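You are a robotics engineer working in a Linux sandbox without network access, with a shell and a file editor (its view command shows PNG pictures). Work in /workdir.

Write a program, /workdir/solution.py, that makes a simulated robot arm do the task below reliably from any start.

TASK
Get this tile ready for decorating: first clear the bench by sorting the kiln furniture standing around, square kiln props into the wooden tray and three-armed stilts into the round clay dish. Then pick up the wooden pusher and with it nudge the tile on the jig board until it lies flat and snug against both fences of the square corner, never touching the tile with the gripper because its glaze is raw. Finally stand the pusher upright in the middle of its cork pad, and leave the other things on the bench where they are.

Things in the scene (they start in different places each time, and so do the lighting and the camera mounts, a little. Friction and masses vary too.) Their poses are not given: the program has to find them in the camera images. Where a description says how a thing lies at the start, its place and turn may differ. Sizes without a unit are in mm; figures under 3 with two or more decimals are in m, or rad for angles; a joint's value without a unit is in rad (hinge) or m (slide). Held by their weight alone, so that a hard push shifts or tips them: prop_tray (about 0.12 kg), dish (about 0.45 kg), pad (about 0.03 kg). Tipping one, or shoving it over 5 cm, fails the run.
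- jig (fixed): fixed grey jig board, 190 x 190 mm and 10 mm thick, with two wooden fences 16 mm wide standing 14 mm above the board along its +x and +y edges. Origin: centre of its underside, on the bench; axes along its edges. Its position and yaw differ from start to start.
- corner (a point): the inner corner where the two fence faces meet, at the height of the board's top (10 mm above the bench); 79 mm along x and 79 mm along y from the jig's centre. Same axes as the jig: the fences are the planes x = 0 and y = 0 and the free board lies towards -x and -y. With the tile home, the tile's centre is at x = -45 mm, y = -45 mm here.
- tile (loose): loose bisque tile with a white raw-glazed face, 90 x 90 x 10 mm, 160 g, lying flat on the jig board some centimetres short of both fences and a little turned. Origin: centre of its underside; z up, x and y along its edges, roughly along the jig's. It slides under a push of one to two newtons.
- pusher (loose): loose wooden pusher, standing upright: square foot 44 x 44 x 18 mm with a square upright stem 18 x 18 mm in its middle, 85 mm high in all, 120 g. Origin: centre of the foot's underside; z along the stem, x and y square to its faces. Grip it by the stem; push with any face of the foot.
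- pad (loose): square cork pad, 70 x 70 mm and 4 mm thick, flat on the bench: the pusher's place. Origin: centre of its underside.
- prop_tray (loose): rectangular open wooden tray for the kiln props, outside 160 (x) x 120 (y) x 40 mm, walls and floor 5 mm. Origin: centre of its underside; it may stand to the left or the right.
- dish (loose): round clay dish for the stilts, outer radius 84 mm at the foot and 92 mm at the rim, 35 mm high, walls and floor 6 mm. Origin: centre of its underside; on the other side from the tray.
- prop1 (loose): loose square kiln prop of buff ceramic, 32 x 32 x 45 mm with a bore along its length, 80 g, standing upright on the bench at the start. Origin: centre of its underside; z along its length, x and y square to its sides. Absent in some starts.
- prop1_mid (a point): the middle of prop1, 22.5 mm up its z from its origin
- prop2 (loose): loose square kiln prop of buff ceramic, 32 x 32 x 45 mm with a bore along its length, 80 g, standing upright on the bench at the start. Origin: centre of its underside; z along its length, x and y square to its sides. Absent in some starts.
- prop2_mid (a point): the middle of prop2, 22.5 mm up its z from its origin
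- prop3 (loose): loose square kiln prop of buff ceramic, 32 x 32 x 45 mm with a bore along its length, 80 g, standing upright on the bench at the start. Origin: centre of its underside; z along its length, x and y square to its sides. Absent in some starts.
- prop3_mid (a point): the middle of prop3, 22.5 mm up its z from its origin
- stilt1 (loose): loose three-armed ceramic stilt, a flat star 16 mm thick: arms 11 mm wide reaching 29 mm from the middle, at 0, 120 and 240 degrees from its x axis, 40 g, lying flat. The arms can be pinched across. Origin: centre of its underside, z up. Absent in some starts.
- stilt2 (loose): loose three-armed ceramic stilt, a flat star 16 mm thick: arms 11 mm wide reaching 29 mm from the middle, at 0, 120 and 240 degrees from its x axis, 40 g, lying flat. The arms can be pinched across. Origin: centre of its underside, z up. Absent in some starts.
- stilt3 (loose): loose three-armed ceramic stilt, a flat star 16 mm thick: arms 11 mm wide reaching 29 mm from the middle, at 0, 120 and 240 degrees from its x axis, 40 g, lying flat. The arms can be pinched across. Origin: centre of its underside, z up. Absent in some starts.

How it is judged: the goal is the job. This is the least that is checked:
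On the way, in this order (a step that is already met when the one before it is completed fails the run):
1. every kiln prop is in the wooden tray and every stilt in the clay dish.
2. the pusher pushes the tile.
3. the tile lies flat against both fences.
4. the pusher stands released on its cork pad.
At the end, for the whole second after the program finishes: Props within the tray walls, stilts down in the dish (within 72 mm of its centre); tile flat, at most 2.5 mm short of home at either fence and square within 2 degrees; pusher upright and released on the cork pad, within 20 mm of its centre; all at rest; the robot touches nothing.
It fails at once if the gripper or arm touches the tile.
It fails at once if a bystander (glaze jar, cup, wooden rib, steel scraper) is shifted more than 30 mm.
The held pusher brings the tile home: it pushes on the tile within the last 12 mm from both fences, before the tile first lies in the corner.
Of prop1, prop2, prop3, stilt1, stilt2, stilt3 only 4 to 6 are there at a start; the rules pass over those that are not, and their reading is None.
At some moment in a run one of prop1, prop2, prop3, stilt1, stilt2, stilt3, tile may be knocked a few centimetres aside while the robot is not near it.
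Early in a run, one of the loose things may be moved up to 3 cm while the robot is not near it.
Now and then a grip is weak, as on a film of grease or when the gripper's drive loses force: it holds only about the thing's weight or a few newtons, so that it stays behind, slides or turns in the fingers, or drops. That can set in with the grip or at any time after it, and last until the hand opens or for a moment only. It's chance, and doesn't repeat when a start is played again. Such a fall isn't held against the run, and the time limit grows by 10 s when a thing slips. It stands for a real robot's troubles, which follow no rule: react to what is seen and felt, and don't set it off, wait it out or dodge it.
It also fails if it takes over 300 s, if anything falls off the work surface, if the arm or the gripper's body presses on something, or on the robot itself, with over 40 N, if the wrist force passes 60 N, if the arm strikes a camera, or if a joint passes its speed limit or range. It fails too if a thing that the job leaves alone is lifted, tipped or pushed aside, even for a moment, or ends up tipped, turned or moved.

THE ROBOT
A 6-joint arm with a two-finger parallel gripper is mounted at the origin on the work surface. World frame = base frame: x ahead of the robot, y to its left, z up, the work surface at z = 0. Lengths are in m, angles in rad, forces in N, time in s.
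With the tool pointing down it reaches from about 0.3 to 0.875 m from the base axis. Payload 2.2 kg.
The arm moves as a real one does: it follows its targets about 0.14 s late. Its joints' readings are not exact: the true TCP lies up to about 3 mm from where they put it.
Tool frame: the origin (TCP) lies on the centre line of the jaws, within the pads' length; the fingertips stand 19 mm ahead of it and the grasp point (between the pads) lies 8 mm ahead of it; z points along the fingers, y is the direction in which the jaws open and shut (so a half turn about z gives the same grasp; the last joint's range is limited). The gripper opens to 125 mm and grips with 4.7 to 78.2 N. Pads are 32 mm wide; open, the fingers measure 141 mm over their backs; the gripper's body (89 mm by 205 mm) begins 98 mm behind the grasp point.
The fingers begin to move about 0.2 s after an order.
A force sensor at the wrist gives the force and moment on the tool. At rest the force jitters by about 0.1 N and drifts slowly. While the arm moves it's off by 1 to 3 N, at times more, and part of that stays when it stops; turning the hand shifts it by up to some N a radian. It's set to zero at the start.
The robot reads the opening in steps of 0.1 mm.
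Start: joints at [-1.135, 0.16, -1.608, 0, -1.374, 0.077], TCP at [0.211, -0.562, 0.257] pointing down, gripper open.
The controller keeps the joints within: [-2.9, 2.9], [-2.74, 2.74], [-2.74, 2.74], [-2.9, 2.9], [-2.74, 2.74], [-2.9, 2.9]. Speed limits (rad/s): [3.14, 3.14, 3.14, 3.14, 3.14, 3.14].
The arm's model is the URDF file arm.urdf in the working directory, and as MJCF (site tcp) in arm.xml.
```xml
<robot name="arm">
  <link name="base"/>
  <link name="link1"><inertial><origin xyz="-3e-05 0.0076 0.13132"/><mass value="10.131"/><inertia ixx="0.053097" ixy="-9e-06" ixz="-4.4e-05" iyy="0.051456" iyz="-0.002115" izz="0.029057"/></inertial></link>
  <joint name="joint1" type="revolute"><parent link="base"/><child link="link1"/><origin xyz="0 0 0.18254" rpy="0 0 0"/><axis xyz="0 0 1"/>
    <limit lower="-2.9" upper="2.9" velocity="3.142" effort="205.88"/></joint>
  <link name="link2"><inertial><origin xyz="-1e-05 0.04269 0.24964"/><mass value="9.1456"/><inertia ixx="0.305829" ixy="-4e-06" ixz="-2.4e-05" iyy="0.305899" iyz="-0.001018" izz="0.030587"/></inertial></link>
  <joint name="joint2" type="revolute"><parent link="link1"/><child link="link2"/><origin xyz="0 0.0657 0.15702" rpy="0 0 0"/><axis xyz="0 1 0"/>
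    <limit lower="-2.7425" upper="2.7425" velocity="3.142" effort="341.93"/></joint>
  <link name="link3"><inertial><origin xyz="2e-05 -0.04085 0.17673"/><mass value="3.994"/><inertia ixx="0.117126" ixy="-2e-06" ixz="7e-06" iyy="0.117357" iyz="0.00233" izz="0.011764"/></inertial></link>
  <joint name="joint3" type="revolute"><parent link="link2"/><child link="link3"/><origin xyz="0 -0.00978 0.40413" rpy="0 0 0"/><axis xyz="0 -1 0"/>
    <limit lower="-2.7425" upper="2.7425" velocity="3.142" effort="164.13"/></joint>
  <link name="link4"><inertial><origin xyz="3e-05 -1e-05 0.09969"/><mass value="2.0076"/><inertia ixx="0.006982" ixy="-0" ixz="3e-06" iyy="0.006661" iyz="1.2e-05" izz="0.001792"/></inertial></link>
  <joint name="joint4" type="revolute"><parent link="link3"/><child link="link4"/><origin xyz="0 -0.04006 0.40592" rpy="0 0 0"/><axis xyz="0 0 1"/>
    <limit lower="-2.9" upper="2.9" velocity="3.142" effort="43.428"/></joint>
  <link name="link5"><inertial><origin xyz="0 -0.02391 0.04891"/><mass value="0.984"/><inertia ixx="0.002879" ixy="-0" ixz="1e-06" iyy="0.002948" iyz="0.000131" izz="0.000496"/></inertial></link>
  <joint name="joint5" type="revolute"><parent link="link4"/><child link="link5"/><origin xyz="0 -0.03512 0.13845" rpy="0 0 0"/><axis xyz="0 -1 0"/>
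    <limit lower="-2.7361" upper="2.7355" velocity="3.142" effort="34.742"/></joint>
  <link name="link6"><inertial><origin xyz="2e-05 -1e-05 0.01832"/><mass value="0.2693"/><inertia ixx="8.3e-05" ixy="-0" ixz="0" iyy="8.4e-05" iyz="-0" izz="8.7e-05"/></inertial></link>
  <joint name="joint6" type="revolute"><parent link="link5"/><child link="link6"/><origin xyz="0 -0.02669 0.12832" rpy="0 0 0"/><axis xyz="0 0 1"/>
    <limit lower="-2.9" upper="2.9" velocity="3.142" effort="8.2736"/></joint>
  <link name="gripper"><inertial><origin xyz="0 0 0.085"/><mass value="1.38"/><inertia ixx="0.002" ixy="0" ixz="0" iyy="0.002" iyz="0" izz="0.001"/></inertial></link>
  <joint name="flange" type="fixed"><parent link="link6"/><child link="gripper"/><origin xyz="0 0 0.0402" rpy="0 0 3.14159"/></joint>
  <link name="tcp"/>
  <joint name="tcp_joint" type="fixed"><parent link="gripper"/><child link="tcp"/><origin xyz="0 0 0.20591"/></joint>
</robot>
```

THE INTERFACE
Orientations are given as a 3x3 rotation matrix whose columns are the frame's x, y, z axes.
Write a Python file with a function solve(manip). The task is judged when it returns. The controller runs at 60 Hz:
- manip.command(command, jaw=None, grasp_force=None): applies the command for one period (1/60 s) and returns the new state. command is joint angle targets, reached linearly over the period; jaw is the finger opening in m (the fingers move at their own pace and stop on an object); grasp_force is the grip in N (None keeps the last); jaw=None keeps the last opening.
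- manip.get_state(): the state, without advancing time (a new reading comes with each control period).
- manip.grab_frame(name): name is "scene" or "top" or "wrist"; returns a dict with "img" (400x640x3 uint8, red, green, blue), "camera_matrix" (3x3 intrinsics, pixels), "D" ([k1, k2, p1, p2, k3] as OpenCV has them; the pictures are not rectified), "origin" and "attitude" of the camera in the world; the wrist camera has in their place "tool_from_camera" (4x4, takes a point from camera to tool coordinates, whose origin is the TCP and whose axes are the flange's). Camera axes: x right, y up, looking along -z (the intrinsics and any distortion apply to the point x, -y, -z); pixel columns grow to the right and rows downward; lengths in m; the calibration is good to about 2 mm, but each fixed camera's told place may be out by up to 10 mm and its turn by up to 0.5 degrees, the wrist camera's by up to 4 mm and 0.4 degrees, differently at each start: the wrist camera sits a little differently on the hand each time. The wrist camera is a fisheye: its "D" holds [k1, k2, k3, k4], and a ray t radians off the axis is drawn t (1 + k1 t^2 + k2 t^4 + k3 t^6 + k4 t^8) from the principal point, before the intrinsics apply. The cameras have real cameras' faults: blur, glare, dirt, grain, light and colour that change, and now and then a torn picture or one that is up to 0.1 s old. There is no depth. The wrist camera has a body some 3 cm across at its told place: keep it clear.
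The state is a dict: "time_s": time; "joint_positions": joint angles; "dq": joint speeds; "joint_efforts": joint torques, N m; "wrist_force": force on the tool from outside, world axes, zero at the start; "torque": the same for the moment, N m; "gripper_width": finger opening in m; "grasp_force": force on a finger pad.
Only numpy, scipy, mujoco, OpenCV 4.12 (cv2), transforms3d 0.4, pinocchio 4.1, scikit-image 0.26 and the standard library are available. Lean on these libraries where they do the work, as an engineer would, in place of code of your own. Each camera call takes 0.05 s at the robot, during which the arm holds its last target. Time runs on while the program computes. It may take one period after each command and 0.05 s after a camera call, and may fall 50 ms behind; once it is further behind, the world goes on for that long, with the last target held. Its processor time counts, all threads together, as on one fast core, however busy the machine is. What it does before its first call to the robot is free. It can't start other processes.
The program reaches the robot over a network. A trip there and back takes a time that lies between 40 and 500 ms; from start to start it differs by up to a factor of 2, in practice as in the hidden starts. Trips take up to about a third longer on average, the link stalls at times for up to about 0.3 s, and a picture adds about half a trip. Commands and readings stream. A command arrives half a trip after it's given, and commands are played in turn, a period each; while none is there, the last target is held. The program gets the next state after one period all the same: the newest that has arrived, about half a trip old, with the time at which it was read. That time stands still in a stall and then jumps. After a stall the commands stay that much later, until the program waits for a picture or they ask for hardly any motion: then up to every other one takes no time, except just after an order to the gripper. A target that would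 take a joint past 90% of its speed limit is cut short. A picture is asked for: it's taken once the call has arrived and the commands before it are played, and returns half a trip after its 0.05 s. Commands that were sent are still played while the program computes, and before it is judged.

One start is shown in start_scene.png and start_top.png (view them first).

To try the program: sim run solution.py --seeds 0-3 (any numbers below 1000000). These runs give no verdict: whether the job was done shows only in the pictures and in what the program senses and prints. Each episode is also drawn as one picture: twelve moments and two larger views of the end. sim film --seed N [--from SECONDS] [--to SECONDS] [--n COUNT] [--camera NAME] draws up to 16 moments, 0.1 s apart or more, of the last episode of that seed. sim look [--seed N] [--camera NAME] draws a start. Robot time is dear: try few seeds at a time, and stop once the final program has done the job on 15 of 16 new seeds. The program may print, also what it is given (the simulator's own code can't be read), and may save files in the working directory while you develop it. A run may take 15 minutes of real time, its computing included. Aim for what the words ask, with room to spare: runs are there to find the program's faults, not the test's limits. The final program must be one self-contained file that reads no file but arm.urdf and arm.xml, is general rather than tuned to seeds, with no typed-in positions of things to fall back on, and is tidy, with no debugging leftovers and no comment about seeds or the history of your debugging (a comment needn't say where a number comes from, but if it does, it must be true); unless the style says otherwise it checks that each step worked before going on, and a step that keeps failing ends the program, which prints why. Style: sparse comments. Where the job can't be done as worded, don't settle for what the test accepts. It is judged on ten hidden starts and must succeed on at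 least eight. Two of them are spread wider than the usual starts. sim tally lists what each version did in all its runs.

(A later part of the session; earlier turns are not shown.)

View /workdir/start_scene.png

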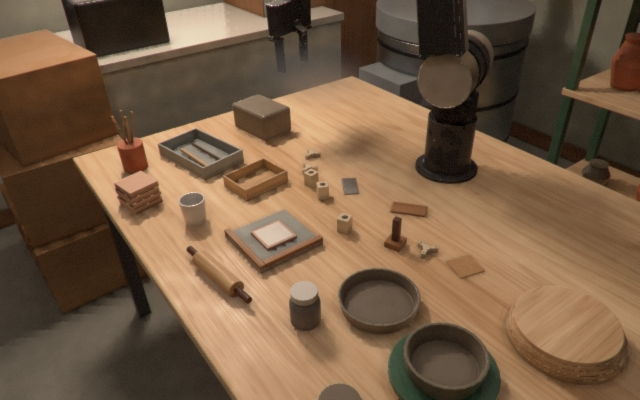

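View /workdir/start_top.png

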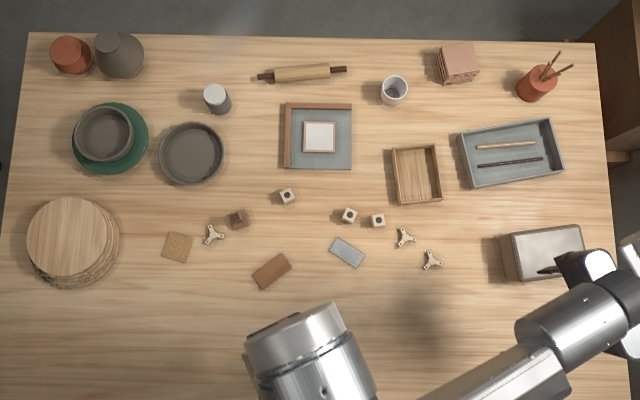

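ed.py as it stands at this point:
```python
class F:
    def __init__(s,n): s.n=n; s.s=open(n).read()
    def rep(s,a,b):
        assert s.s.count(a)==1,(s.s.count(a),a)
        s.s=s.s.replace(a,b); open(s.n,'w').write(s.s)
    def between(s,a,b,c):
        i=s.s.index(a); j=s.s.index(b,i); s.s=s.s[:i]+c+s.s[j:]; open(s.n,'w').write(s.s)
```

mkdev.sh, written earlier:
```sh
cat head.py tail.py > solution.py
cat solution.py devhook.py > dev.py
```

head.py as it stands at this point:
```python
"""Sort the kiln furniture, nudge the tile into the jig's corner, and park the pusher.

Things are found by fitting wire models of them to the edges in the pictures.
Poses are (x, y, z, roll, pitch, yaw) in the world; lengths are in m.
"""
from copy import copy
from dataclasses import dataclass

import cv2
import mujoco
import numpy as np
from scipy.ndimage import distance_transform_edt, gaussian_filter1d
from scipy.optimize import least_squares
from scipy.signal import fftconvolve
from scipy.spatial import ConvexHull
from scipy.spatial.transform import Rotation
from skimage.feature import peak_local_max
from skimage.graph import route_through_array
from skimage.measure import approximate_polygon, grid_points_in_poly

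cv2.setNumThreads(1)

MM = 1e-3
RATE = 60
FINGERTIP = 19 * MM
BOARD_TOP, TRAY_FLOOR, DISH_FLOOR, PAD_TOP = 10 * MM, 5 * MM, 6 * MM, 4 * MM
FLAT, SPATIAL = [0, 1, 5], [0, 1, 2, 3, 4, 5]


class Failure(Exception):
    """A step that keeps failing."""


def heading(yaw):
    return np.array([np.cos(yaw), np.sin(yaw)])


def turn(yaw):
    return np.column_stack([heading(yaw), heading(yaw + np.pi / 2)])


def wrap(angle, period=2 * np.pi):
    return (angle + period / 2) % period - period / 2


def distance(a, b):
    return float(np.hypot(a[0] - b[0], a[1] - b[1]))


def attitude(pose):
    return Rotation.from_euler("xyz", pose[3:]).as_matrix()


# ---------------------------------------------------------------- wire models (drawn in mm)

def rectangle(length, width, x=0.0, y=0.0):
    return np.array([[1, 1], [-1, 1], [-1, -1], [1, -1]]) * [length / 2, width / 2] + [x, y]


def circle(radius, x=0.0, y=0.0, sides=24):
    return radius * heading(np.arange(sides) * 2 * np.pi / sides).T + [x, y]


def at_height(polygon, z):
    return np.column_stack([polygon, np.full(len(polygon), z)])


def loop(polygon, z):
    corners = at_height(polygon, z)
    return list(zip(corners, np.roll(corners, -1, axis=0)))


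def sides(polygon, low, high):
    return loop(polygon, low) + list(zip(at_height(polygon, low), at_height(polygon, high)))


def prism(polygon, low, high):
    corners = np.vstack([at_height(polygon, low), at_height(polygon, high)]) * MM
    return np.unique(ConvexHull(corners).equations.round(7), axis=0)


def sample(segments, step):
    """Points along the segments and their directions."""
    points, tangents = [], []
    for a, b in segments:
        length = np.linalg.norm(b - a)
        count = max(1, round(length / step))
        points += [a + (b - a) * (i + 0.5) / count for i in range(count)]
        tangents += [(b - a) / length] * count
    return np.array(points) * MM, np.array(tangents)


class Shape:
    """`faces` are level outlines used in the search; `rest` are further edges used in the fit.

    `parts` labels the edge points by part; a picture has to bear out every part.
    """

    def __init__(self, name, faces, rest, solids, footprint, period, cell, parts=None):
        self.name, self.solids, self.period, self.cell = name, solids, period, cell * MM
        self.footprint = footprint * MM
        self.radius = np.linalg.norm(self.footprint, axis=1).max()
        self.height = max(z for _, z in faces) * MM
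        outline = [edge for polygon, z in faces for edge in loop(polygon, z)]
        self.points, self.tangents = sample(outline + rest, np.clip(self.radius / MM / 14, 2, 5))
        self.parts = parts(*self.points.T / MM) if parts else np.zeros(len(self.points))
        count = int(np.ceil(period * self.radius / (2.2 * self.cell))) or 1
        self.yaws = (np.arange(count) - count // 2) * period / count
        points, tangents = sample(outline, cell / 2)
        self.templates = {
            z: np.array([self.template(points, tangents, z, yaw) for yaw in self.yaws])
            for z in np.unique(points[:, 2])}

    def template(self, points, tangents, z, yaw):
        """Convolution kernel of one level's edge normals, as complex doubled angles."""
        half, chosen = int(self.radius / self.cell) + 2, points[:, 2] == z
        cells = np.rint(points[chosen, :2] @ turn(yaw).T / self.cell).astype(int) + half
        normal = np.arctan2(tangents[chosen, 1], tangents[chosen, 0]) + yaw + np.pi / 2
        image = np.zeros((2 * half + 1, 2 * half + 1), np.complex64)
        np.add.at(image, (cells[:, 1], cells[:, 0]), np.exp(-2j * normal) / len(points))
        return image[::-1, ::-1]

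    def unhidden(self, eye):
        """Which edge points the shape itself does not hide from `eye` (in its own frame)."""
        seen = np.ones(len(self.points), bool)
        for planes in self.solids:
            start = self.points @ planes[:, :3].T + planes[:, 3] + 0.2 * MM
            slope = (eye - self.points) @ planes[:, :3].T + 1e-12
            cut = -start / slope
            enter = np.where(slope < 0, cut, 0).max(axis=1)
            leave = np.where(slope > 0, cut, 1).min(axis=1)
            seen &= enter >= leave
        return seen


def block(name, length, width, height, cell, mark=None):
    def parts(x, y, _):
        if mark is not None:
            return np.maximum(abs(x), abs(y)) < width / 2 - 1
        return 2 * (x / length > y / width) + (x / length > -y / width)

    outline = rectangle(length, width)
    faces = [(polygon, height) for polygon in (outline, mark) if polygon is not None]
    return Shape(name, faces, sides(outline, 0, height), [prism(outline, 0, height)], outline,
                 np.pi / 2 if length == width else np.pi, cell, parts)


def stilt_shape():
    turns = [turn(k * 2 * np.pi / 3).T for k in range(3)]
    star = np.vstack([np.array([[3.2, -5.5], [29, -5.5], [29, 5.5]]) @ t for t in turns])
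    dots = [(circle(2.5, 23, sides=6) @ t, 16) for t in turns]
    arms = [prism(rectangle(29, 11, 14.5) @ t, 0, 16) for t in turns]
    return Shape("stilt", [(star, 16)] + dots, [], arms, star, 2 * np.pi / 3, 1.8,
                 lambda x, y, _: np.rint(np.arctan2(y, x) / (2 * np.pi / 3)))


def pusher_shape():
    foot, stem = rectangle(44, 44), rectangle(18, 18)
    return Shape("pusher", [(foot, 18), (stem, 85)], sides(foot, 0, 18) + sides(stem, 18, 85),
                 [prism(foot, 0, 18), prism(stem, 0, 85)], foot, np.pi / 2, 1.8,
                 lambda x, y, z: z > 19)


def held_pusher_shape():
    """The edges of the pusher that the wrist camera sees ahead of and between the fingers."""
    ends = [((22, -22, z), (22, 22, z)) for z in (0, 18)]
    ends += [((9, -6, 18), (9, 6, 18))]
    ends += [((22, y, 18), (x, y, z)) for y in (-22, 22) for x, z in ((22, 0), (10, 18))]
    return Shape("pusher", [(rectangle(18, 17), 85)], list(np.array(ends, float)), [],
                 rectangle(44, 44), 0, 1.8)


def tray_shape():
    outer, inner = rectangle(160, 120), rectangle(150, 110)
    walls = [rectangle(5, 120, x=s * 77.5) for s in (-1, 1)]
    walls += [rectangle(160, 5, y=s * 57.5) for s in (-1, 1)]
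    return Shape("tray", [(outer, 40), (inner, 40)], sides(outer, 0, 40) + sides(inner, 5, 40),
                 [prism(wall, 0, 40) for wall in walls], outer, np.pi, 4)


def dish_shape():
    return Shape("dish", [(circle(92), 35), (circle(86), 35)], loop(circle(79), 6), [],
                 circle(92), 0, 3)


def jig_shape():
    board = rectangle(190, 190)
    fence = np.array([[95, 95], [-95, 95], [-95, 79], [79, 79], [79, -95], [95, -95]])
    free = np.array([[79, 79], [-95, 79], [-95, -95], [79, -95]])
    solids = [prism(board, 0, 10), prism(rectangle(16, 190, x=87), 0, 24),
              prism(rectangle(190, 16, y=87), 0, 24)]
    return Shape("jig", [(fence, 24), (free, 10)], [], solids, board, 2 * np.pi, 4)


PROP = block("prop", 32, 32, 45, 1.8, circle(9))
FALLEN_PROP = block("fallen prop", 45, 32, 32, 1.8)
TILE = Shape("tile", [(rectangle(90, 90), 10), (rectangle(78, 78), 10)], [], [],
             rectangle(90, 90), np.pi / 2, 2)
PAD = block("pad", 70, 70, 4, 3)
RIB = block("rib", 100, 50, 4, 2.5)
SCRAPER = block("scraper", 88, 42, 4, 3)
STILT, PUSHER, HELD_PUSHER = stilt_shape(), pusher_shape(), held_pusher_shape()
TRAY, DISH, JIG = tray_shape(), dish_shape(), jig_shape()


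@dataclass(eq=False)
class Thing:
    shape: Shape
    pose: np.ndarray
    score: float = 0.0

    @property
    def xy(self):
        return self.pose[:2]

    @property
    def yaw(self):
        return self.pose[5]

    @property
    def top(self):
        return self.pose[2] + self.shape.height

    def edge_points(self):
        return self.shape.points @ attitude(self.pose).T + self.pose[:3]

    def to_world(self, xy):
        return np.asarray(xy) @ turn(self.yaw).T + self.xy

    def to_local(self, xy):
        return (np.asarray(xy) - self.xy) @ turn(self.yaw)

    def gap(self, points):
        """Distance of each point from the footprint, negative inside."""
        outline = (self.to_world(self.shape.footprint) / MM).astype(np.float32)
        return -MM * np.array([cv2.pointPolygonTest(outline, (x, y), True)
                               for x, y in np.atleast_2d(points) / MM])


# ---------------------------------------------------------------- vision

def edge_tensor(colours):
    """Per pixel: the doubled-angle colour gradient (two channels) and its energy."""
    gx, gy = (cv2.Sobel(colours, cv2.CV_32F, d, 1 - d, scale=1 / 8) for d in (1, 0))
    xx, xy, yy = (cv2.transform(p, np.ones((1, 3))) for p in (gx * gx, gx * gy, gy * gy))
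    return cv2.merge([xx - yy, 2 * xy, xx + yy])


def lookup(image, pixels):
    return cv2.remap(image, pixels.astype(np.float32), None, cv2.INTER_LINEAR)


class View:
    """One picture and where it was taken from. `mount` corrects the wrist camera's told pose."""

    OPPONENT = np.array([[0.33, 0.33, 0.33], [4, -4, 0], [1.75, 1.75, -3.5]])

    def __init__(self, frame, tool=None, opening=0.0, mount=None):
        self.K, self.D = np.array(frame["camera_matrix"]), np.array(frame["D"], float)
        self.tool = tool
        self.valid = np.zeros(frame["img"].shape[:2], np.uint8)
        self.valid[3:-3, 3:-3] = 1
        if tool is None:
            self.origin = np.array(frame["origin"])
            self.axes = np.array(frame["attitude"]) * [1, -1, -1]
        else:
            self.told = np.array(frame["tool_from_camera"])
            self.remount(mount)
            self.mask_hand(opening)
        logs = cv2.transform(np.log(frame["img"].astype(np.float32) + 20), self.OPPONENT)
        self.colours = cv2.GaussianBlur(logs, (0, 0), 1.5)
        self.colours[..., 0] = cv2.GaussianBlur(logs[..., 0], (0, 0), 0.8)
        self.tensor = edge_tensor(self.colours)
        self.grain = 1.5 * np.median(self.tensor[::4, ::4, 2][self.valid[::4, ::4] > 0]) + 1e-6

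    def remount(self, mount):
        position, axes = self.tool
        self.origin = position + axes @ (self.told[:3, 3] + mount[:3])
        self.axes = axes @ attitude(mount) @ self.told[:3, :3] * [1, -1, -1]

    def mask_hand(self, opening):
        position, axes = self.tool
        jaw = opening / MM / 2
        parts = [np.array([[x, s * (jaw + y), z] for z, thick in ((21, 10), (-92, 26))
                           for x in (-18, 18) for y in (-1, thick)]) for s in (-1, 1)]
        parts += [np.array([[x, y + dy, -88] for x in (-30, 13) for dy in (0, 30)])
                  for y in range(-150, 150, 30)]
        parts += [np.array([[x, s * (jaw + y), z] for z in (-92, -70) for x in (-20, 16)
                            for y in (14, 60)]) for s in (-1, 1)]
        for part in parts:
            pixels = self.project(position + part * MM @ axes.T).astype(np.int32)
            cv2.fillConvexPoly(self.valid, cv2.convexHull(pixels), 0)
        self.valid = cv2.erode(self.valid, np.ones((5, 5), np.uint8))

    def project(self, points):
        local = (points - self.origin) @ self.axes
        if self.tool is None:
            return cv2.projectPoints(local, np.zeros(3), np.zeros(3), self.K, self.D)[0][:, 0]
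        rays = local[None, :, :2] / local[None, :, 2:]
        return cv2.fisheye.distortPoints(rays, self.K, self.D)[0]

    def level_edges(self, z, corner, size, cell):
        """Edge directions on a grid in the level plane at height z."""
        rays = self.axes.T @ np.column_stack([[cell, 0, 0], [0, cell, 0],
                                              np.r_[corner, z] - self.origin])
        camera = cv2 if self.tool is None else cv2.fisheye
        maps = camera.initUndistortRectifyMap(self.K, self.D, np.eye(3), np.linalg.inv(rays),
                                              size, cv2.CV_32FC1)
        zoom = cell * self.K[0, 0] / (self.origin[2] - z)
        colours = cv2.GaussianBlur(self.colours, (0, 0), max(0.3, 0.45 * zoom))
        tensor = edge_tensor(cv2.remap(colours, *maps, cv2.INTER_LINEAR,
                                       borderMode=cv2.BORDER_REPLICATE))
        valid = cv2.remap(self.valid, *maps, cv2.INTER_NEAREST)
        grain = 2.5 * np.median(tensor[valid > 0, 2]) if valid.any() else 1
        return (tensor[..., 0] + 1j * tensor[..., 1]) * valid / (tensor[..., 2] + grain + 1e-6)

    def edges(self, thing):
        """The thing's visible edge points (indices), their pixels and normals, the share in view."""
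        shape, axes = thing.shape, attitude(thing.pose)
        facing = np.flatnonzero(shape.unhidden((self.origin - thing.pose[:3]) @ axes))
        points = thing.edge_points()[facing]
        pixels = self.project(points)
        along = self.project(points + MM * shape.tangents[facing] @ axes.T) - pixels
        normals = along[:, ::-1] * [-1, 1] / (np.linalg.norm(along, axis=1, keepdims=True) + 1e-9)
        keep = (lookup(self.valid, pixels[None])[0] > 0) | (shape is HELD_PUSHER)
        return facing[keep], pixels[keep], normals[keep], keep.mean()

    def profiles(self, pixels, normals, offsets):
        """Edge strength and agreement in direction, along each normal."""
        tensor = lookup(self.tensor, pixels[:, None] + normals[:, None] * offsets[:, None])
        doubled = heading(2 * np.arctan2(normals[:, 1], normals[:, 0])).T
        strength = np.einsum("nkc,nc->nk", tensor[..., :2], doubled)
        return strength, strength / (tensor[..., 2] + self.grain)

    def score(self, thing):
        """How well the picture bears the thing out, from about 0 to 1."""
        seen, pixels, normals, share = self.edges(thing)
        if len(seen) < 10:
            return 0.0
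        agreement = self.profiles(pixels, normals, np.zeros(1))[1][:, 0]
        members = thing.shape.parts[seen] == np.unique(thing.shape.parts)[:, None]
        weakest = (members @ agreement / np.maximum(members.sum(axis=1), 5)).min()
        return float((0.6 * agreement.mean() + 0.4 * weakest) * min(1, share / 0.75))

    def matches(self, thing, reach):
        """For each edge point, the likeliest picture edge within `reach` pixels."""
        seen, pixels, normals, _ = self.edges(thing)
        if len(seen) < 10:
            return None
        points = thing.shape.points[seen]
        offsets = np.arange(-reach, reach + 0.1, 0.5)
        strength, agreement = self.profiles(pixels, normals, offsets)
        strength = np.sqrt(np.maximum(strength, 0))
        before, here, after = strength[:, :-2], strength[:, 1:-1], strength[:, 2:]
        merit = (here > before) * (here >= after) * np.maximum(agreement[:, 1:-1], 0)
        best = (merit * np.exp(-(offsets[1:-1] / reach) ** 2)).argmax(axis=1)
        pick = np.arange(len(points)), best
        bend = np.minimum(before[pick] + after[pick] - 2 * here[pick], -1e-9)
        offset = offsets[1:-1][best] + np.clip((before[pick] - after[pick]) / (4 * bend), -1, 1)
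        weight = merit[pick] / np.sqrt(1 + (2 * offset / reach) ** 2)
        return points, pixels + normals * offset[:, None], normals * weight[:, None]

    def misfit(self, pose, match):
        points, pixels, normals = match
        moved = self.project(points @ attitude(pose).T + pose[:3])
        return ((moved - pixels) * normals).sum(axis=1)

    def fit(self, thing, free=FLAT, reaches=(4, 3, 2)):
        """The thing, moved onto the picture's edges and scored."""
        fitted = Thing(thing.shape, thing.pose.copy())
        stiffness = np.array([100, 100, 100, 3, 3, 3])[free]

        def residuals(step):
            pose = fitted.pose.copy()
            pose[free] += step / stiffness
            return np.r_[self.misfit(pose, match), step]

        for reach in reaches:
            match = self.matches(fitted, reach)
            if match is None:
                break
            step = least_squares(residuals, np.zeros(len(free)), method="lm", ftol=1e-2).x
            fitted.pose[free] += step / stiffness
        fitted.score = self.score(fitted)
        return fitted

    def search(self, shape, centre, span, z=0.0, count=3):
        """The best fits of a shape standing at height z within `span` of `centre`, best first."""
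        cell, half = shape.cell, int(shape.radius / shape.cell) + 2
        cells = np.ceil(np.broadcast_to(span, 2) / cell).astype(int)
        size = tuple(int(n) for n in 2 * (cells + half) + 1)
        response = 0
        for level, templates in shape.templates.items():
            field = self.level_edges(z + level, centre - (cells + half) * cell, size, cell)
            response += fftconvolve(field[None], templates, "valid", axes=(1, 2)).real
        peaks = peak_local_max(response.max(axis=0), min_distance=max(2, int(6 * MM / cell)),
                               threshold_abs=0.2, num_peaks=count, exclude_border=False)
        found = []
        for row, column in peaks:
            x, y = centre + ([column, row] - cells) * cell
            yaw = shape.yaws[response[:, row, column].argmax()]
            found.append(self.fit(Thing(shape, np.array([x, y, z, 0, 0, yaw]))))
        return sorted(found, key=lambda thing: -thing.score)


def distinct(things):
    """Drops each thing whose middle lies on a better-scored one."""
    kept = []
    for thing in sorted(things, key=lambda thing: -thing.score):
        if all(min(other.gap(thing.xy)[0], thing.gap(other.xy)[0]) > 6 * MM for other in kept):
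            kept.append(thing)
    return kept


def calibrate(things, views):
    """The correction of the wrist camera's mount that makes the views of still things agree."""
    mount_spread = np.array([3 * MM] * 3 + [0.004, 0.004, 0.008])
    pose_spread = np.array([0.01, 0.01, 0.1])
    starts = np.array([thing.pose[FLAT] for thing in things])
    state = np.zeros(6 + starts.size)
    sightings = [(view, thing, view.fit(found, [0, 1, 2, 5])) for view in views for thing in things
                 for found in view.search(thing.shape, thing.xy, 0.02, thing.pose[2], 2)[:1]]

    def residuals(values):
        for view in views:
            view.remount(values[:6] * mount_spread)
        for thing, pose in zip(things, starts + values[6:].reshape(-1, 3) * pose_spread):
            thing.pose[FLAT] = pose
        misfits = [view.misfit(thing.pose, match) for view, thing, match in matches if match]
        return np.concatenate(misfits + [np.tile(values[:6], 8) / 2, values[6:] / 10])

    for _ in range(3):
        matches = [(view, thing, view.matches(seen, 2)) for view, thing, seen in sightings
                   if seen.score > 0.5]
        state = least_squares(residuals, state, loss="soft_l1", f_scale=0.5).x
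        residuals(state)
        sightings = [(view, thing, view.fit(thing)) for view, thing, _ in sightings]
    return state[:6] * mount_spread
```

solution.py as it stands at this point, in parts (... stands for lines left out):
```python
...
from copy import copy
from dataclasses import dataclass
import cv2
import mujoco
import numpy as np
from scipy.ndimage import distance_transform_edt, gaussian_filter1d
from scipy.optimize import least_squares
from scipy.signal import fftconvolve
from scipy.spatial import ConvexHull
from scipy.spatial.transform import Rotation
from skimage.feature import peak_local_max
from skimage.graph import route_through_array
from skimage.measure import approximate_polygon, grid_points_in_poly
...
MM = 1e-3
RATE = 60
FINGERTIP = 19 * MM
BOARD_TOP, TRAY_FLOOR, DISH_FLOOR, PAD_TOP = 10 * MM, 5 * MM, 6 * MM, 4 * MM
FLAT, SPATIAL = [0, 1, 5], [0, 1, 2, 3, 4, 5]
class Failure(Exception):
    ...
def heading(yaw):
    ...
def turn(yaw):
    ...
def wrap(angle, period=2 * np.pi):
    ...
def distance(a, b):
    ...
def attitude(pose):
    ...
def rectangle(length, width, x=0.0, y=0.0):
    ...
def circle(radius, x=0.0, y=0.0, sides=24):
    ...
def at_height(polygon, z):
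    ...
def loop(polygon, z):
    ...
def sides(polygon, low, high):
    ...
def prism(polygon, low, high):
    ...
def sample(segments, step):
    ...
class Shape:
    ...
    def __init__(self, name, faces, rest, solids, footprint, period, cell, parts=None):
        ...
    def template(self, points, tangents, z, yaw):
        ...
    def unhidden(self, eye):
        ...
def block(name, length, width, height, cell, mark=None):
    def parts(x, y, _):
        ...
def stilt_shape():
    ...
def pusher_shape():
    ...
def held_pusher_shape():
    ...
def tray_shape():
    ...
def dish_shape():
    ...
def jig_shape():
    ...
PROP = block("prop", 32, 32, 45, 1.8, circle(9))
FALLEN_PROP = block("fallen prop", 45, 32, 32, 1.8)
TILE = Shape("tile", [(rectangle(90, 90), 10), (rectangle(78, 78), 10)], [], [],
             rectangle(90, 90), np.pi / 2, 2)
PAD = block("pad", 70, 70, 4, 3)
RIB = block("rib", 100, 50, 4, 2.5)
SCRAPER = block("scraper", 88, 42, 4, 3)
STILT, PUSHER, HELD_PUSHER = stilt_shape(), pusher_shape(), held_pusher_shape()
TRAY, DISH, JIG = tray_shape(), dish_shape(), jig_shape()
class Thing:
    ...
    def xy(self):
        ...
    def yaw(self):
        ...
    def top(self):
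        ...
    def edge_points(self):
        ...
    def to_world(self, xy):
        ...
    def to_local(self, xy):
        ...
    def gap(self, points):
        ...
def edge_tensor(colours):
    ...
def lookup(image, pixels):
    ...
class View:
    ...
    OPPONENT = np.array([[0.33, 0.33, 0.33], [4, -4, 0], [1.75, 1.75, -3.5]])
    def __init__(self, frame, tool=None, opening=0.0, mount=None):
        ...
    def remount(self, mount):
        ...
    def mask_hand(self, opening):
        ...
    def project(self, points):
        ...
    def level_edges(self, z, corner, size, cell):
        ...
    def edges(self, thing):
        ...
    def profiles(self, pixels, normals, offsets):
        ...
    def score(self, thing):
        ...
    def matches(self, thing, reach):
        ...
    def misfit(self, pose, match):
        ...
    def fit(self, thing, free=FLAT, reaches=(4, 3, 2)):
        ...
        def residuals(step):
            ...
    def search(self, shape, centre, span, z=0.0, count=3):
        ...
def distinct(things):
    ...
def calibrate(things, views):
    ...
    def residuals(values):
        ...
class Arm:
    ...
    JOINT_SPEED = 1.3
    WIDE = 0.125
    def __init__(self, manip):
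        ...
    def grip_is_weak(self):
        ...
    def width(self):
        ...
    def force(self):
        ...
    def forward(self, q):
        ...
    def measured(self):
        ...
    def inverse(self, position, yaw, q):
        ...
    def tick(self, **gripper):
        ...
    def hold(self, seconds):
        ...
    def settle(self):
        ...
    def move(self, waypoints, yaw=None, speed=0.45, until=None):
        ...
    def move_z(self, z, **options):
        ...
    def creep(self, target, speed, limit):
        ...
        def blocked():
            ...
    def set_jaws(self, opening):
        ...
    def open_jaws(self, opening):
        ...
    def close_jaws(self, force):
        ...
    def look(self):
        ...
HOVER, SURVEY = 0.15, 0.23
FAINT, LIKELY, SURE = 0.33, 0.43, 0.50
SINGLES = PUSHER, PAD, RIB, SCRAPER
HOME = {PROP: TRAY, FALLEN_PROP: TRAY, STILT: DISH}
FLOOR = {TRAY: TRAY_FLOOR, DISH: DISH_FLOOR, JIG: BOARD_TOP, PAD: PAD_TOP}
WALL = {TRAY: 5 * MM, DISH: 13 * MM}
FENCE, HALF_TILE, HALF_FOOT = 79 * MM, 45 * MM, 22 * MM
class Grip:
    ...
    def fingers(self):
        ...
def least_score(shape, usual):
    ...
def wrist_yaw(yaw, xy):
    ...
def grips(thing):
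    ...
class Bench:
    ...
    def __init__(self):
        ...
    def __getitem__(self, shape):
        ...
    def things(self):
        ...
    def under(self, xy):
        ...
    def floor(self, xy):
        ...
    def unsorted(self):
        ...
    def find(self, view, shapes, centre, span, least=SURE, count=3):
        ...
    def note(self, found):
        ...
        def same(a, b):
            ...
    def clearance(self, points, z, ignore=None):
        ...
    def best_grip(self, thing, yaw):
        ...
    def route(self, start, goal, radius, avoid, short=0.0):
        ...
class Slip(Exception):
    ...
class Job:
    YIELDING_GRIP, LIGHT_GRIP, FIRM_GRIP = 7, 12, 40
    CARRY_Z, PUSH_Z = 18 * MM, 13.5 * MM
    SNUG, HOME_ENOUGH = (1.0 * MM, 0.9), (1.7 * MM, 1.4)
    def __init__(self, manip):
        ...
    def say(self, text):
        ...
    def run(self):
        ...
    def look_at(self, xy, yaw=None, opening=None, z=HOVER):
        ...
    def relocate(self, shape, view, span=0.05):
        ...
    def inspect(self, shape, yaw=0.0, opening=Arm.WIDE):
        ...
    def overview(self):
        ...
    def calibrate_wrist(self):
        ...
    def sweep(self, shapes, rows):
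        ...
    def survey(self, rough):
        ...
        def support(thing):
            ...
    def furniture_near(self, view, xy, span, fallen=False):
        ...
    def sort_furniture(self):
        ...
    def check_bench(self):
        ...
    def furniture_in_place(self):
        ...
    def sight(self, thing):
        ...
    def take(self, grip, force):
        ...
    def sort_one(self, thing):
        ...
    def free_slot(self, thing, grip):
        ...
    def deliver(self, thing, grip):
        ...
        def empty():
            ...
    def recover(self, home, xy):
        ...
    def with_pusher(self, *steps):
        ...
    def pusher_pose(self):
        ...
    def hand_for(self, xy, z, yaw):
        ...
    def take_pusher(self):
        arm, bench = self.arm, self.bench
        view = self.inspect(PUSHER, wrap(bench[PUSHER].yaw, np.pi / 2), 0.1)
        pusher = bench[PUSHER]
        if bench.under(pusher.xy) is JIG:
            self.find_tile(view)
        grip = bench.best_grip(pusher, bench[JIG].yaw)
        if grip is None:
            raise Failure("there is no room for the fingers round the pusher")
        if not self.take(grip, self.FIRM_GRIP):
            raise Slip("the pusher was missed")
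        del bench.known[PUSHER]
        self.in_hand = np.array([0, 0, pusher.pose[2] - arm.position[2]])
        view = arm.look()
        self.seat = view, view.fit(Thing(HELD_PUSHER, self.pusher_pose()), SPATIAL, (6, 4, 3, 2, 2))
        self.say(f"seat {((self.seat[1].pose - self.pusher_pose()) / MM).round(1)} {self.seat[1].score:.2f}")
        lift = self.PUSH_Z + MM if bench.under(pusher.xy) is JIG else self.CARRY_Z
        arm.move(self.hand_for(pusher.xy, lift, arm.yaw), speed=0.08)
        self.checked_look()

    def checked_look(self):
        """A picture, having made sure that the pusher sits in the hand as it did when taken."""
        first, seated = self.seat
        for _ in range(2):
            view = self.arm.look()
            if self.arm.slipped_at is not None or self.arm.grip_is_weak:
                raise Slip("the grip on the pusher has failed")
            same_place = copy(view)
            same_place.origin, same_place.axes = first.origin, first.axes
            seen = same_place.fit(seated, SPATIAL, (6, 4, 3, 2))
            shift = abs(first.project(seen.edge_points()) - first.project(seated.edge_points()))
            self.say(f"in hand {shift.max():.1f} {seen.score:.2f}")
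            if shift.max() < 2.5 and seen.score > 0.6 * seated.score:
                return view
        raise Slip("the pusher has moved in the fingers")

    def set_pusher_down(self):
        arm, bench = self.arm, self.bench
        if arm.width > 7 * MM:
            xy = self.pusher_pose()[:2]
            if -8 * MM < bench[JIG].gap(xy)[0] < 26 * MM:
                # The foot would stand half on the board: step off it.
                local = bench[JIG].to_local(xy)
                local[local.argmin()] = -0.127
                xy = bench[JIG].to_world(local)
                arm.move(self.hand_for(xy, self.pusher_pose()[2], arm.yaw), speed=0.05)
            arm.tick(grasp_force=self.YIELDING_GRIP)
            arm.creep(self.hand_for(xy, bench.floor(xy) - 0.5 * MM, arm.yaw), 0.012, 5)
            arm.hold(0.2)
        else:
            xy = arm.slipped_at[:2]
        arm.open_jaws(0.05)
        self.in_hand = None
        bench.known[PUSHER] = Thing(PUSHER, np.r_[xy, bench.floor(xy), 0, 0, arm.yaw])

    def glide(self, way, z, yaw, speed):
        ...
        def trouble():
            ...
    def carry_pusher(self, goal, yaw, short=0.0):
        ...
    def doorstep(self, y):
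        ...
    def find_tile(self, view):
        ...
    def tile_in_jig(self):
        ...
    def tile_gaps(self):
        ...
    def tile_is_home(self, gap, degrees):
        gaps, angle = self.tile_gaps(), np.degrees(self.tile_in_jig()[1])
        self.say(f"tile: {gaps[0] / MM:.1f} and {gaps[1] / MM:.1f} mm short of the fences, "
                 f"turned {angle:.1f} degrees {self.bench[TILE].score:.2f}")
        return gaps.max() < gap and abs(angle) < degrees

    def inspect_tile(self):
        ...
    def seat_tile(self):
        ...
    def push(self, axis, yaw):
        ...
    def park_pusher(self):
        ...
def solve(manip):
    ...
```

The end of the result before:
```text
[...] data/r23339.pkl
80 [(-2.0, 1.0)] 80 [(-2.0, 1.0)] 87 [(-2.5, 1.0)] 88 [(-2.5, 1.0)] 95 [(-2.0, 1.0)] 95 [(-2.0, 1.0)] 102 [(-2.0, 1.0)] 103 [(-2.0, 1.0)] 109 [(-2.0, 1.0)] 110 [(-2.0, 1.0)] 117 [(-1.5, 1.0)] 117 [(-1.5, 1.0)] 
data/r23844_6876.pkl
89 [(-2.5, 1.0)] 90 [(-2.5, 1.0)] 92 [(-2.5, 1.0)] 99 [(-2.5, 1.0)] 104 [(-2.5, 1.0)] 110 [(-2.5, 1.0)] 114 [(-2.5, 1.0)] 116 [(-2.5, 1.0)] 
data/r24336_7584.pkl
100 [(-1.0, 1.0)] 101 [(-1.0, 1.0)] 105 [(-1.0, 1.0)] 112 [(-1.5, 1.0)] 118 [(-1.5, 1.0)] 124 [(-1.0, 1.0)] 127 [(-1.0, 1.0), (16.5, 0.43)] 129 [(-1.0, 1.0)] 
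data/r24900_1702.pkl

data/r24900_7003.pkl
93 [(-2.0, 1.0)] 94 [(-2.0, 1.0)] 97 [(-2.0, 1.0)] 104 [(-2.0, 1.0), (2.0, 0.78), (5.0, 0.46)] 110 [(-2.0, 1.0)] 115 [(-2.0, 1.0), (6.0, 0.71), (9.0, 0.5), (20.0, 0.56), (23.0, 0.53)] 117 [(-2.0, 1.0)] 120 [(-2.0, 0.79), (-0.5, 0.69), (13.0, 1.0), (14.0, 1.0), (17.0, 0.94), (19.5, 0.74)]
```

```bash
cd /workdir; python - <<'E'
from ed import F
h=F('head.py'); t=F('tail.py')
h.between("def held_pusher_shape","def tray_shape","")
h.rep("STILT, PUSHER, HELD_PUSHER = stilt_shape(), pusher_shape(), held_pusher_shape()","STILT, PUSHER = stilt_shape(), pusher_shape()")
h.rep("keep = (lookup(self.valid, pixels[None])[0] > 0) | (shape is HELD_PUSHER)","keep = lookup(self.valid, pixels[None])[0] > 0")
h.rep("from copy import copy\n","")
h.rep("import fftconvolve","import fftconvolve, find_peaks")
h.rep("FLAT, SPATIAL = [0, 1, 5], [0, 1, 2, 3, 4, 5]","FLAT = [0, 1, 5]")
h.between("    def edge_points","    def to_world","")
h.rep("points = thing.edge_points()[facing]","points = shape.points[facing] @ axes.T + thing.pose[:3]")
h.rep("    def fit(self, thing, free=FLAT, reaches=(4, 3, 2)):","    def fit(self, thing, free=FLAT):")
h.rep("for reach in reaches:","for reach in (4, 3, 2):")
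h.rep('''    def search(self''','''    def rows_of_edges(self, tool_points, reach):
        """Clear crosswise edges near points fixed to the hand: offsets in rows, clearest first."""
        position, axes = self.tool
        pixels, offsets = self.project(position + tool_points @ axes.T), np.arange(-reach, reach, 0.5)
        strength = self.profiles(pixels, np.tile([0.0, 1.0], (len(pixels), 1)), offsets)[0].mean(axis=0)
        peaks = find_peaks(strength, height=0.25 * strength.max())[0]
        return offsets[peaks[np.argsort(-strength[peaks])]]

    def search(self''')
t.between('''        view = arm.look()
        self.seat =''','''        lift = self.PUSH_Z''','''        self.seat = self.stem_end(arm.look(), 9)[:1]
''')
t.between('''    def checked_look''','''    def set_pusher_down''','''    def stem_end(self, view, reach):
        """Where the far edge of the stem's top may be, in the slit between the fingers."""
        z = -self.in_hand[2] - PUSHER.height
        return view.rows_of_edges(np.array([[-9 * MM, y * MM, z] for y in (-3, 0, 3)]), reach)

    def checked_look(self):
        """A picture, having made sure that the pusher sits in the hand as it did when taken."""
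        for _ in range(2):
            view = self.arm.look()
            if self.arm.slipped_at is not None or self.arm.grip_is_weak:
                raise Slip("the grip on the pusher has failed")
            if (abs(self.stem_end(view, 24)[:, None] - self.seat) <= 2).any():
                return view
            self.say(f"in hand {self.stem_end(view, 24)} {self.seat}")
        raise Slip("the pusher has moved in the fingers")

''')
t.rep("return gaps.max() < gap and","return abs(gaps).max() < gap and")
E
sh mkdev.sh; time sim run dev.py --seeds 23-24;  sim run dev.py --seeds 29; sim run dev.py --seeds 21
```

```text
seed 23: ran (144.79 s, 6.58 s of it while the program computed)
  peaks (forces smoothed over 0.04 s; joint_speed as a share of its limit): {'wrist_N': 7.97, 'joint_speed': 0.41}
  printed:
    [ 11.8 s] mount [ 0.0008 -0.0043 -0.0001 -0.0016  0.0027 -0.0194] [0.94, 0.95, 0.93, 0.95]
    [ 21.7 s] seen: jig [ 0.64  -0.003] 0.95/0.00, tray [0.521 0.267] 0.65/0.00, dish [ 0.579 -0.282] 0.86/0.00, tile [0.64  0.001] 0.92/0.00, pusher [0.509 0.105] 0.76/0.55, pad [ 0.464 -0.121] 0.78/0.97, rib [0.272 0.068] 0.90/0.87, scraper [ 0.292 -0.104] 0.88/1.12, prop [0.415 0.139] 0.79/0.57, stilt [ 0.415 -0.244] 0.77/0.68, prop [ 0.461 -0.007] 0.75/0.70, prop [0.377 0.214] 0.73/0.46, stilt [ 0.301 -0.339] 0.73/0.18, stilt [0.322 0.352] 0.72/0.17
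    [ 23.1 s] stilt [ 0.3   -0.337  0.     0.     0.    -0.515] 0.78
    [ 25.5 s] width 43.2 of 44.6 force [-0.7  0.7  2. ] 14.7
    [ 32.1 s] stilt is in the dish [(0.8, array([ 0.0013, -0.0074]))]
    [ 33.6 s] stilt [ 0.414 -0.244  0.     0.     0.     0.062] 0.78
    [ 35.9 s] width 43.3 of 44.6 force [-0.8  0.4  1. ] 10.5
    [ 42.0 s] stilt is in the dish [(0.81, array([ 0.025 , -0.0859])), (0.77, array([0.0066, 0.0036]))]
    [ 43.9 s] prop [ 0.459 -0.008  0.     0.     0.     0.32 ] 0.81
    [ 46.1 s] width 32.0 of 32.0 force [-0.2  0.   1.2] 12.0
    [ 52.8 s] prop is in the tray [(0.89, array([ 0.0006, -0.    ]))]
    [ 54.4 s] prop [0.377 0.213 0.    0.    0.    0.679] 0.69
    [ 56.6 s] width 32.1 of 32.0 force [-0.9  0.9  1.6] 11.9
    [ 62.7 s] prop is in the tray [(0.84, array([0.0003, 0.0005]))]
    [ 64.5 s] prop [0.415 0.139 0.    0.    0.    0.653] 0.70
    [ 66.7 s] width 32.2 of 32.0 force [-1.   0.7  1. ] 11.9
    [ 72.9 s] prop is in the tray [(0.89, array([0.0006, 0.0007]))]
    [ 74.5 s] stilt [ 0.323  0.353  0.     0.     0.    -0.753] 0.77
    [ 77.0 s] width 43.2 of 44.6 force [-1.1  0.4  3.4] 14.8
    [ 86.6 s] found it again stilt [ 0.545 -0.286  0.006  0.     0.    -0.355] 0.60
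    [ 94.1 s] the bench is clear
    [101.5 s] width 17.8 of 18.0 force [-1.2  0.5  0.7] 40.0
    [104.4 s] tile: 41.0 and 28.5 mm short of the fences, turned -8.0 degrees 0.57
    [110.5 s] pushed 0 3.6 [-6.7  2.8 -0.1]
    [111.5 s] tile: 2.1 and 27.0 mm short of the fences, turned 0.3 degrees 0.96
    [116.4 s] pushed 1 2.5 [-2.3 -6.1  0.2]
    [117.4 s] tile: 1.3 and 0.2 mm short of the fences, turned 0.4 degrees 0.96
    [122.3 s] pushed 0 3.8 [-6.3  2.2  0.3]
    [123.3 s] tile: 0.8 and -0.4 mm short of the fences, turned 0.3 degrees 0.97
    [132.0 s] the pusher stands 0.9 mm from the middle of its pad
    [133.4 s] 2 of 4 pieces seen in the dish
    [140.8 s] the bench is clear
    [143.2 s] tile: 0.5 and 0.1 mm short of the fences, turned 0.1 degrees 0.95
    [143.2 s] done: furniture sorted, tile home, pusher on its pad
    data/r23476_7631.pkl
seed 24: ran (132.78 s, 5.18 s of it while the program computed)
  peaks (forces smoothed over 0.04 s; joint_speed as a share of its limit): {'wrist_N': 7.51, 'joint_speed': 0.41}
  printed:
    [ 11.9 s] mount [-0.003  -0.0005 -0.0041 -0.0054 -0.0024 -0.0134] [0.89, 0.92, 0.88, 0.91]
    [ 22.3 s] seen: jig [ 0.587 -0.056] 0.86/0.00, tray [ 0.603 -0.285] 0.78/0.00, dish [0.578 0.283] 0.92/0.00, tile [ 0.584 -0.059] 0.74/0.00, pusher [0.457 0.181] 0.80/0.57, pad [ 0.406 -0.129] 0.87/1.36, rib [0.277 0.1  ] 0.90/0.98, scraper [ 0.272 -0.113] 0.89/1.21, stilt [ 0.435 -0.04 ] 0.79/0.75, prop [0.423 0.037] 0.78/0.62, prop [0.397 0.253] 0.73/0.48, prop [0.299 0.31 ] 0.60/0.12
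    [ 24.3 s] stilt [ 0.434 -0.041  0.     0.     0.    -1.001] 0.78
    [ 26.7 s] width 43.3 of 44.6 force [-0.  -0.4  1. ] 10.5
    [ 34.5 s] stilt is in the dish [(0.81, array([0.    , 0.0074]))]
    [ 36.0 s] prop [0.397 0.253 0.    0.    0.    0.304] 0.70
    [ 38.3 s] width 32.0 of 32.0 force [-0.4 -0.3  1.8] 12.0
    [ 47.3 s] prop is in the tray [(0.86, array([-0.0002,  0.0004]))]
    [ 49.5 s] prop [ 0.436 -0.024  0.     0.     0.    -0.519] 0.67
    [ 51.9 s] width 32.0 of 32.0 force [-0.2  0.7  1.3] 12.0
    [ 59.7 s] prop is in the tray [(0.84, array([ 0.0002, -0.0006]))]
    [ 62.9 s] prop [ 0.3    0.31   0.     0.     0.    -0.096] 0.76
    [ 65.0 s] width 32.0 of 32.0 force [-0.2 -0.4  1. ] 12.0
    [ 74.2 s] prop is in the tray [(0.65, array([-0.0001, -0.0001]))]
    [ 81.9 s] the bench is clear
    [ 89.5 s] width 17.8 of 18.0 force [ 0.1 -0.2  0.7] 40.0
    [ 95.6 s] tile: 36.9 and 36.4 mm short of the fences, turned -11.6 degrees 0.89
    [103.7 s] pushed 0 3.7 [-7.3  0.3  0.7]
    [104.6 s] tile: 1.2 and 35.1 mm short of the fences, turned -0.0 degrees 0.90
    [109.7 s] pushed 1 2.1 [-1.2 -6.3 -0.3]
    [110.7 s] tile: -3.6 and 0.9 mm short of the fences, turned 0.6 degrees 0.69
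    [115.5 s] pushed 0 3.5 [-6.1 -0.3  0.3]
    [116.4 s] tile: -0.1 and 0.1 mm short of the fences, turned -0.3 degrees 0.85
    [124.8 s] the pusher stands 0.5 mm from the middle of its pad
    [126.5 s] 3 of 3 pieces seen in the tray
    [129.3 s] 1 of 1 pieces seen in the dish
    [131.2 s] tile: 0.2 and 0.4 mm short of the fences, turned -0.1 degrees 0.91
    [131.2 s] done: furniture sorted, tile home, pusher on its pad
    data/r23315_6979.pkl
seed 23 drawn, picture: /workdir/pics/film_22_23.png
seed 24 drawn, picture: /workdir/pics/film_22_24.png
2 run
seed 29: ran (124.17 s, 5.03 s of it while the program computed)
  peaks (forces smoothed over 0.04 s; joint_speed as a share of its limit): {'wrist_N': 12.22, 'joint_speed': 0.41}
  printed:
    [ 11.8 s] mount [ 0.0024 -0.003  -0.0006 -0.003  -0.0022 -0.0086] [0.9, 0.89, 0.89, 0.89]
    [ 21.5 s] seen: jig [0.627 0.001] 0.90/0.00, tray [0.576 0.294] 0.74/0.00, dish [ 0.516 -0.288] 0.88/0.00, tile [ 0.611 -0.013] 0.93/0.00, pusher [0.38 0.2 ] 0.70/0.28, pad [0.465 0.063] 0.71/0.70, rib [0.305 0.073] 0.82/0.76, scraper [ 0.259 -0.13 ] 0.88/1.16, stilt [0.476 0.153] 0.75/0.70, stilt [ 0.411 -0.113] 0.73/0.67, stilt [0.286 0.352] 0.62/0.10, prop [ 0.309 -0.362] 0.61/0.24
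    [ 23.3 s] prop [ 0.309 -0.362  0.     0.     0.     0.462] 0.61
    [ 25.4 s] width 32.0 of 32.0 force [-0.6  0.1  0.3] 3.8
    [ 25.9 s] the grip feels weak
    [ 26.5 s] width 32.0 of 32.0 force [-0.8 -0.2  0.4] 12.0
    [ 36.3 s] prop is in the tray [(0.67, array([0.0004, 0.0001]))]
    [ 37.8 s] stilt [0.476 0.152 0.    0.    0.    0.081] 0.72
    [ 40.1 s] width 43.2 of 44.6 force [-1.6  0.1  3.8] 13.8
    [ 47.3 s] stilt is in the dish [(0.77, array([ 0.0006, -0.0076]))]
    [ 48.9 s] stilt [ 0.406 -0.147  0.     0.     0.     0.188] 0.73
    [ 51.2 s] width 43.3 of 44.6 force [-0.7 -0.1  1.1] 10.9
    [ 57.0 s] stilt is in the dish [(0.77, array([0.0068, 0.0036]))]
    [ 60.1 s] stilt [0.286 0.353 0.    0.    0.    0.272] 0.71
    [ 62.5 s] width 43.3 of 44.6 force [-0.6  0.4  1.9] 11.4
    [ 70.9 s] stilt is in the dish [(0.79, array([ 0.008 , -0.0048]))]
    [ 80.2 s] the bench is clear
    [ 87.2 s] width 17.8 of 18.0 force [-0.7  0.6  2. ] 40.0
    [ 91.3 s] tile: 48.1 and 50.3 mm short of the fences, turned -3.4 degrees 0.68
    [ 96.9 s] pushed 0 3.2 [-6.8  1.8 -0.1]
    [ 97.9 s] tile: 0.8 and 48.7 mm short of the fences, turned 0.1 degrees 0.95
    [103.3 s] pushed 1 2.0 [-2.2 -6.2 -0.6]
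    [104.2 s] tile: 1.9 and 0.3 mm short of the fences, turned -0.0 degrees 0.92
    [108.7 s] pushed 0 2.8 [-6.3  1.1 -0.1]
    [109.6 s] tile: 0.6 and -0.1 mm short of the fences, turned -0.1 degrees 0.91
    [116.4 s] the pusher stands 0.5 mm from the middle of its pad
    [118.0 s] 1 of 1 pieces seen in the tray
    [120.8 s] 3 of 3 pieces seen in the dish
    [122.7 s] tile: 0.2 and 0.5 mm short of the fences, turned -0.2 degrees 0.93
    [122.7 s] done: furniture sorted, tile home, pusher on its pad
    data/r25079_6641.pkl
seed 29 drawn, picture: /workdir/pics/film_23_29.png
1 run
seed 21: ran (141.05 s, 5.57 s of it while the program computed)
  peaks (forces smoothed over 0.04 s; joint_speed as a share of its limit): {'wrist_N': 7.03, 'joint_speed': 0.46}
  printed:
    [ 11.8 s] mount [-0.0006 -0.0026 -0.0014  0.002  -0.0033 -0.0123] [0.94, 0.94, 0.94, 0.95]
    [ 21.4 s] seen: jig [0.615 0.009] 0.93/0.00, tray [ 0.544 -0.276] 0.73/0.00, dish [0.537 0.328] 0.92/0.00, tile [0.615 0.016] 0.95/0.00, pusher [0.38  0.369] 0.84/0.49, pad [0.471 0.108] 0.86/1.46, rib [0.335 0.048] 0.88/1.14, scraper [ 0.275 -0.091] 0.86/0.53, prop [ 0.452 -0.169] 0.78/0.61, prop [0.427 0.21 ] 0.78/0.61, stilt [ 0.456 -0.003] 0.76/0.77, stilt [ 0.391 -0.221] 0.74/0.56, stilt [0.381 0.277] 0.74/0.54, prop [ 0.344 -0.3  ] 0.66/0.29
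    [ 22.8 s] prop [ 0.344 -0.299  0.     0.     0.    -0.351] 0.74
    [ 24.9 s] width 32.0 of 32.0 force [-0.3  0.3  0.7] 12.0
    [ 31.1 s] prop is in the tray [(0.86, array([0.0002, 0.0003]))]
    [ 32.5 s] prop [ 0.452 -0.169  0.     0.     0.    -0.286] 0.76
    [ 36.3 s] width 32.0 of 32.0 force [-0.1  0.3  1.1] 12.0
    [ 43.9 s] prop is in the tray [(0.89, array([ 0.0009, -0.0009]))]
    [ 45.3 s] stilt [ 0.39 -0.22  0.    0.    0.    0.71] 0.74
    [ 47.6 s] width 43.3 of 44.6 force [-0.   0.2  0.9] 11.4
    [ 55.9 s] stilt is in the dish [(0.79, array([0.0003, 0.0075]))]
    [ 57.2 s] prop [ 0.428  0.208  0.     0.     0.    -0.007] 0.80
    [ 59.4 s] width 32.0 of 32.0 force [-0.  -0.   1.3] 12.0
    [ 66.8 s] prop is in the tray [(0.89, array([0.0009, 0.    ]))]
    [ 68.7 s] stilt [ 0.455 -0.004  0.     0.     0.     0.4  ] 0.75
    [ 71.0 s] width 43.3 of 44.6 force [ 0.3 -0.1  0.8] 10.5
    [ 78.1 s] stilt is in the dish [(0.8, array([-0.0054, -0.0035]))]
    [ 79.5 s] stilt [ 0.38   0.277  0.     0.     0.    -1.021] 0.74
    [ 81.8 s] width 43.2 of 44.6 force [ 0.  -0.1  2. ] 13.9
    [ 87.8 s] stilt is in the dish [(0.71, array([ 0.0073, -0.0031]))]
    [ 95.8 s] the bench is clear
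    [103.6 s] width 17.8 of 18.0 force [0.2 0.2 0.2] 40.0
    [108.5 s] tile: 35.3 and 26.4 mm short of the fences, turned -11.1 degrees 0.58
    [114.6 s] pushed 0 2.5 [-5.6  2.5  0.2]
    [115.5 s] tile: 1.7 and 24.7 mm short of the fences, turned 0.6 degrees 0.98
    [120.5 s] pushed 1 1.8 [-2.5 -5.6  0.3]
    [121.4 s] tile: 1.7 and 0.1 mm short of the fences, turned 0.0 degrees 0.97
    [125.7 s] pushed 0 2.5 [-5.   1.9  0.1]
    [126.6 s] tile: 0.6 and -0.1 mm short of the fences, turned -0.0 degrees 0.99
    [133.5 s] the pusher stands 0.8 mm from the middle of its pad
    [134.9 s] 3 of 3 pieces seen in the dish
    [137.7 s] 3 of 3 pieces seen in the tray
    [139.5 s] tile: -0.0 and 0.3 mm short of the fences, turned -0.2 degrees 0.97
    [139.5 s] done: furniture sorted, tile home, pusher on its pad
    data/r24474_7601.pkl
seed 21 drawn, picture: /workdir/pics/film_24_21.png
1 run

real	2m59.366s
user	0m0.022s
sys	0m0.017s
```

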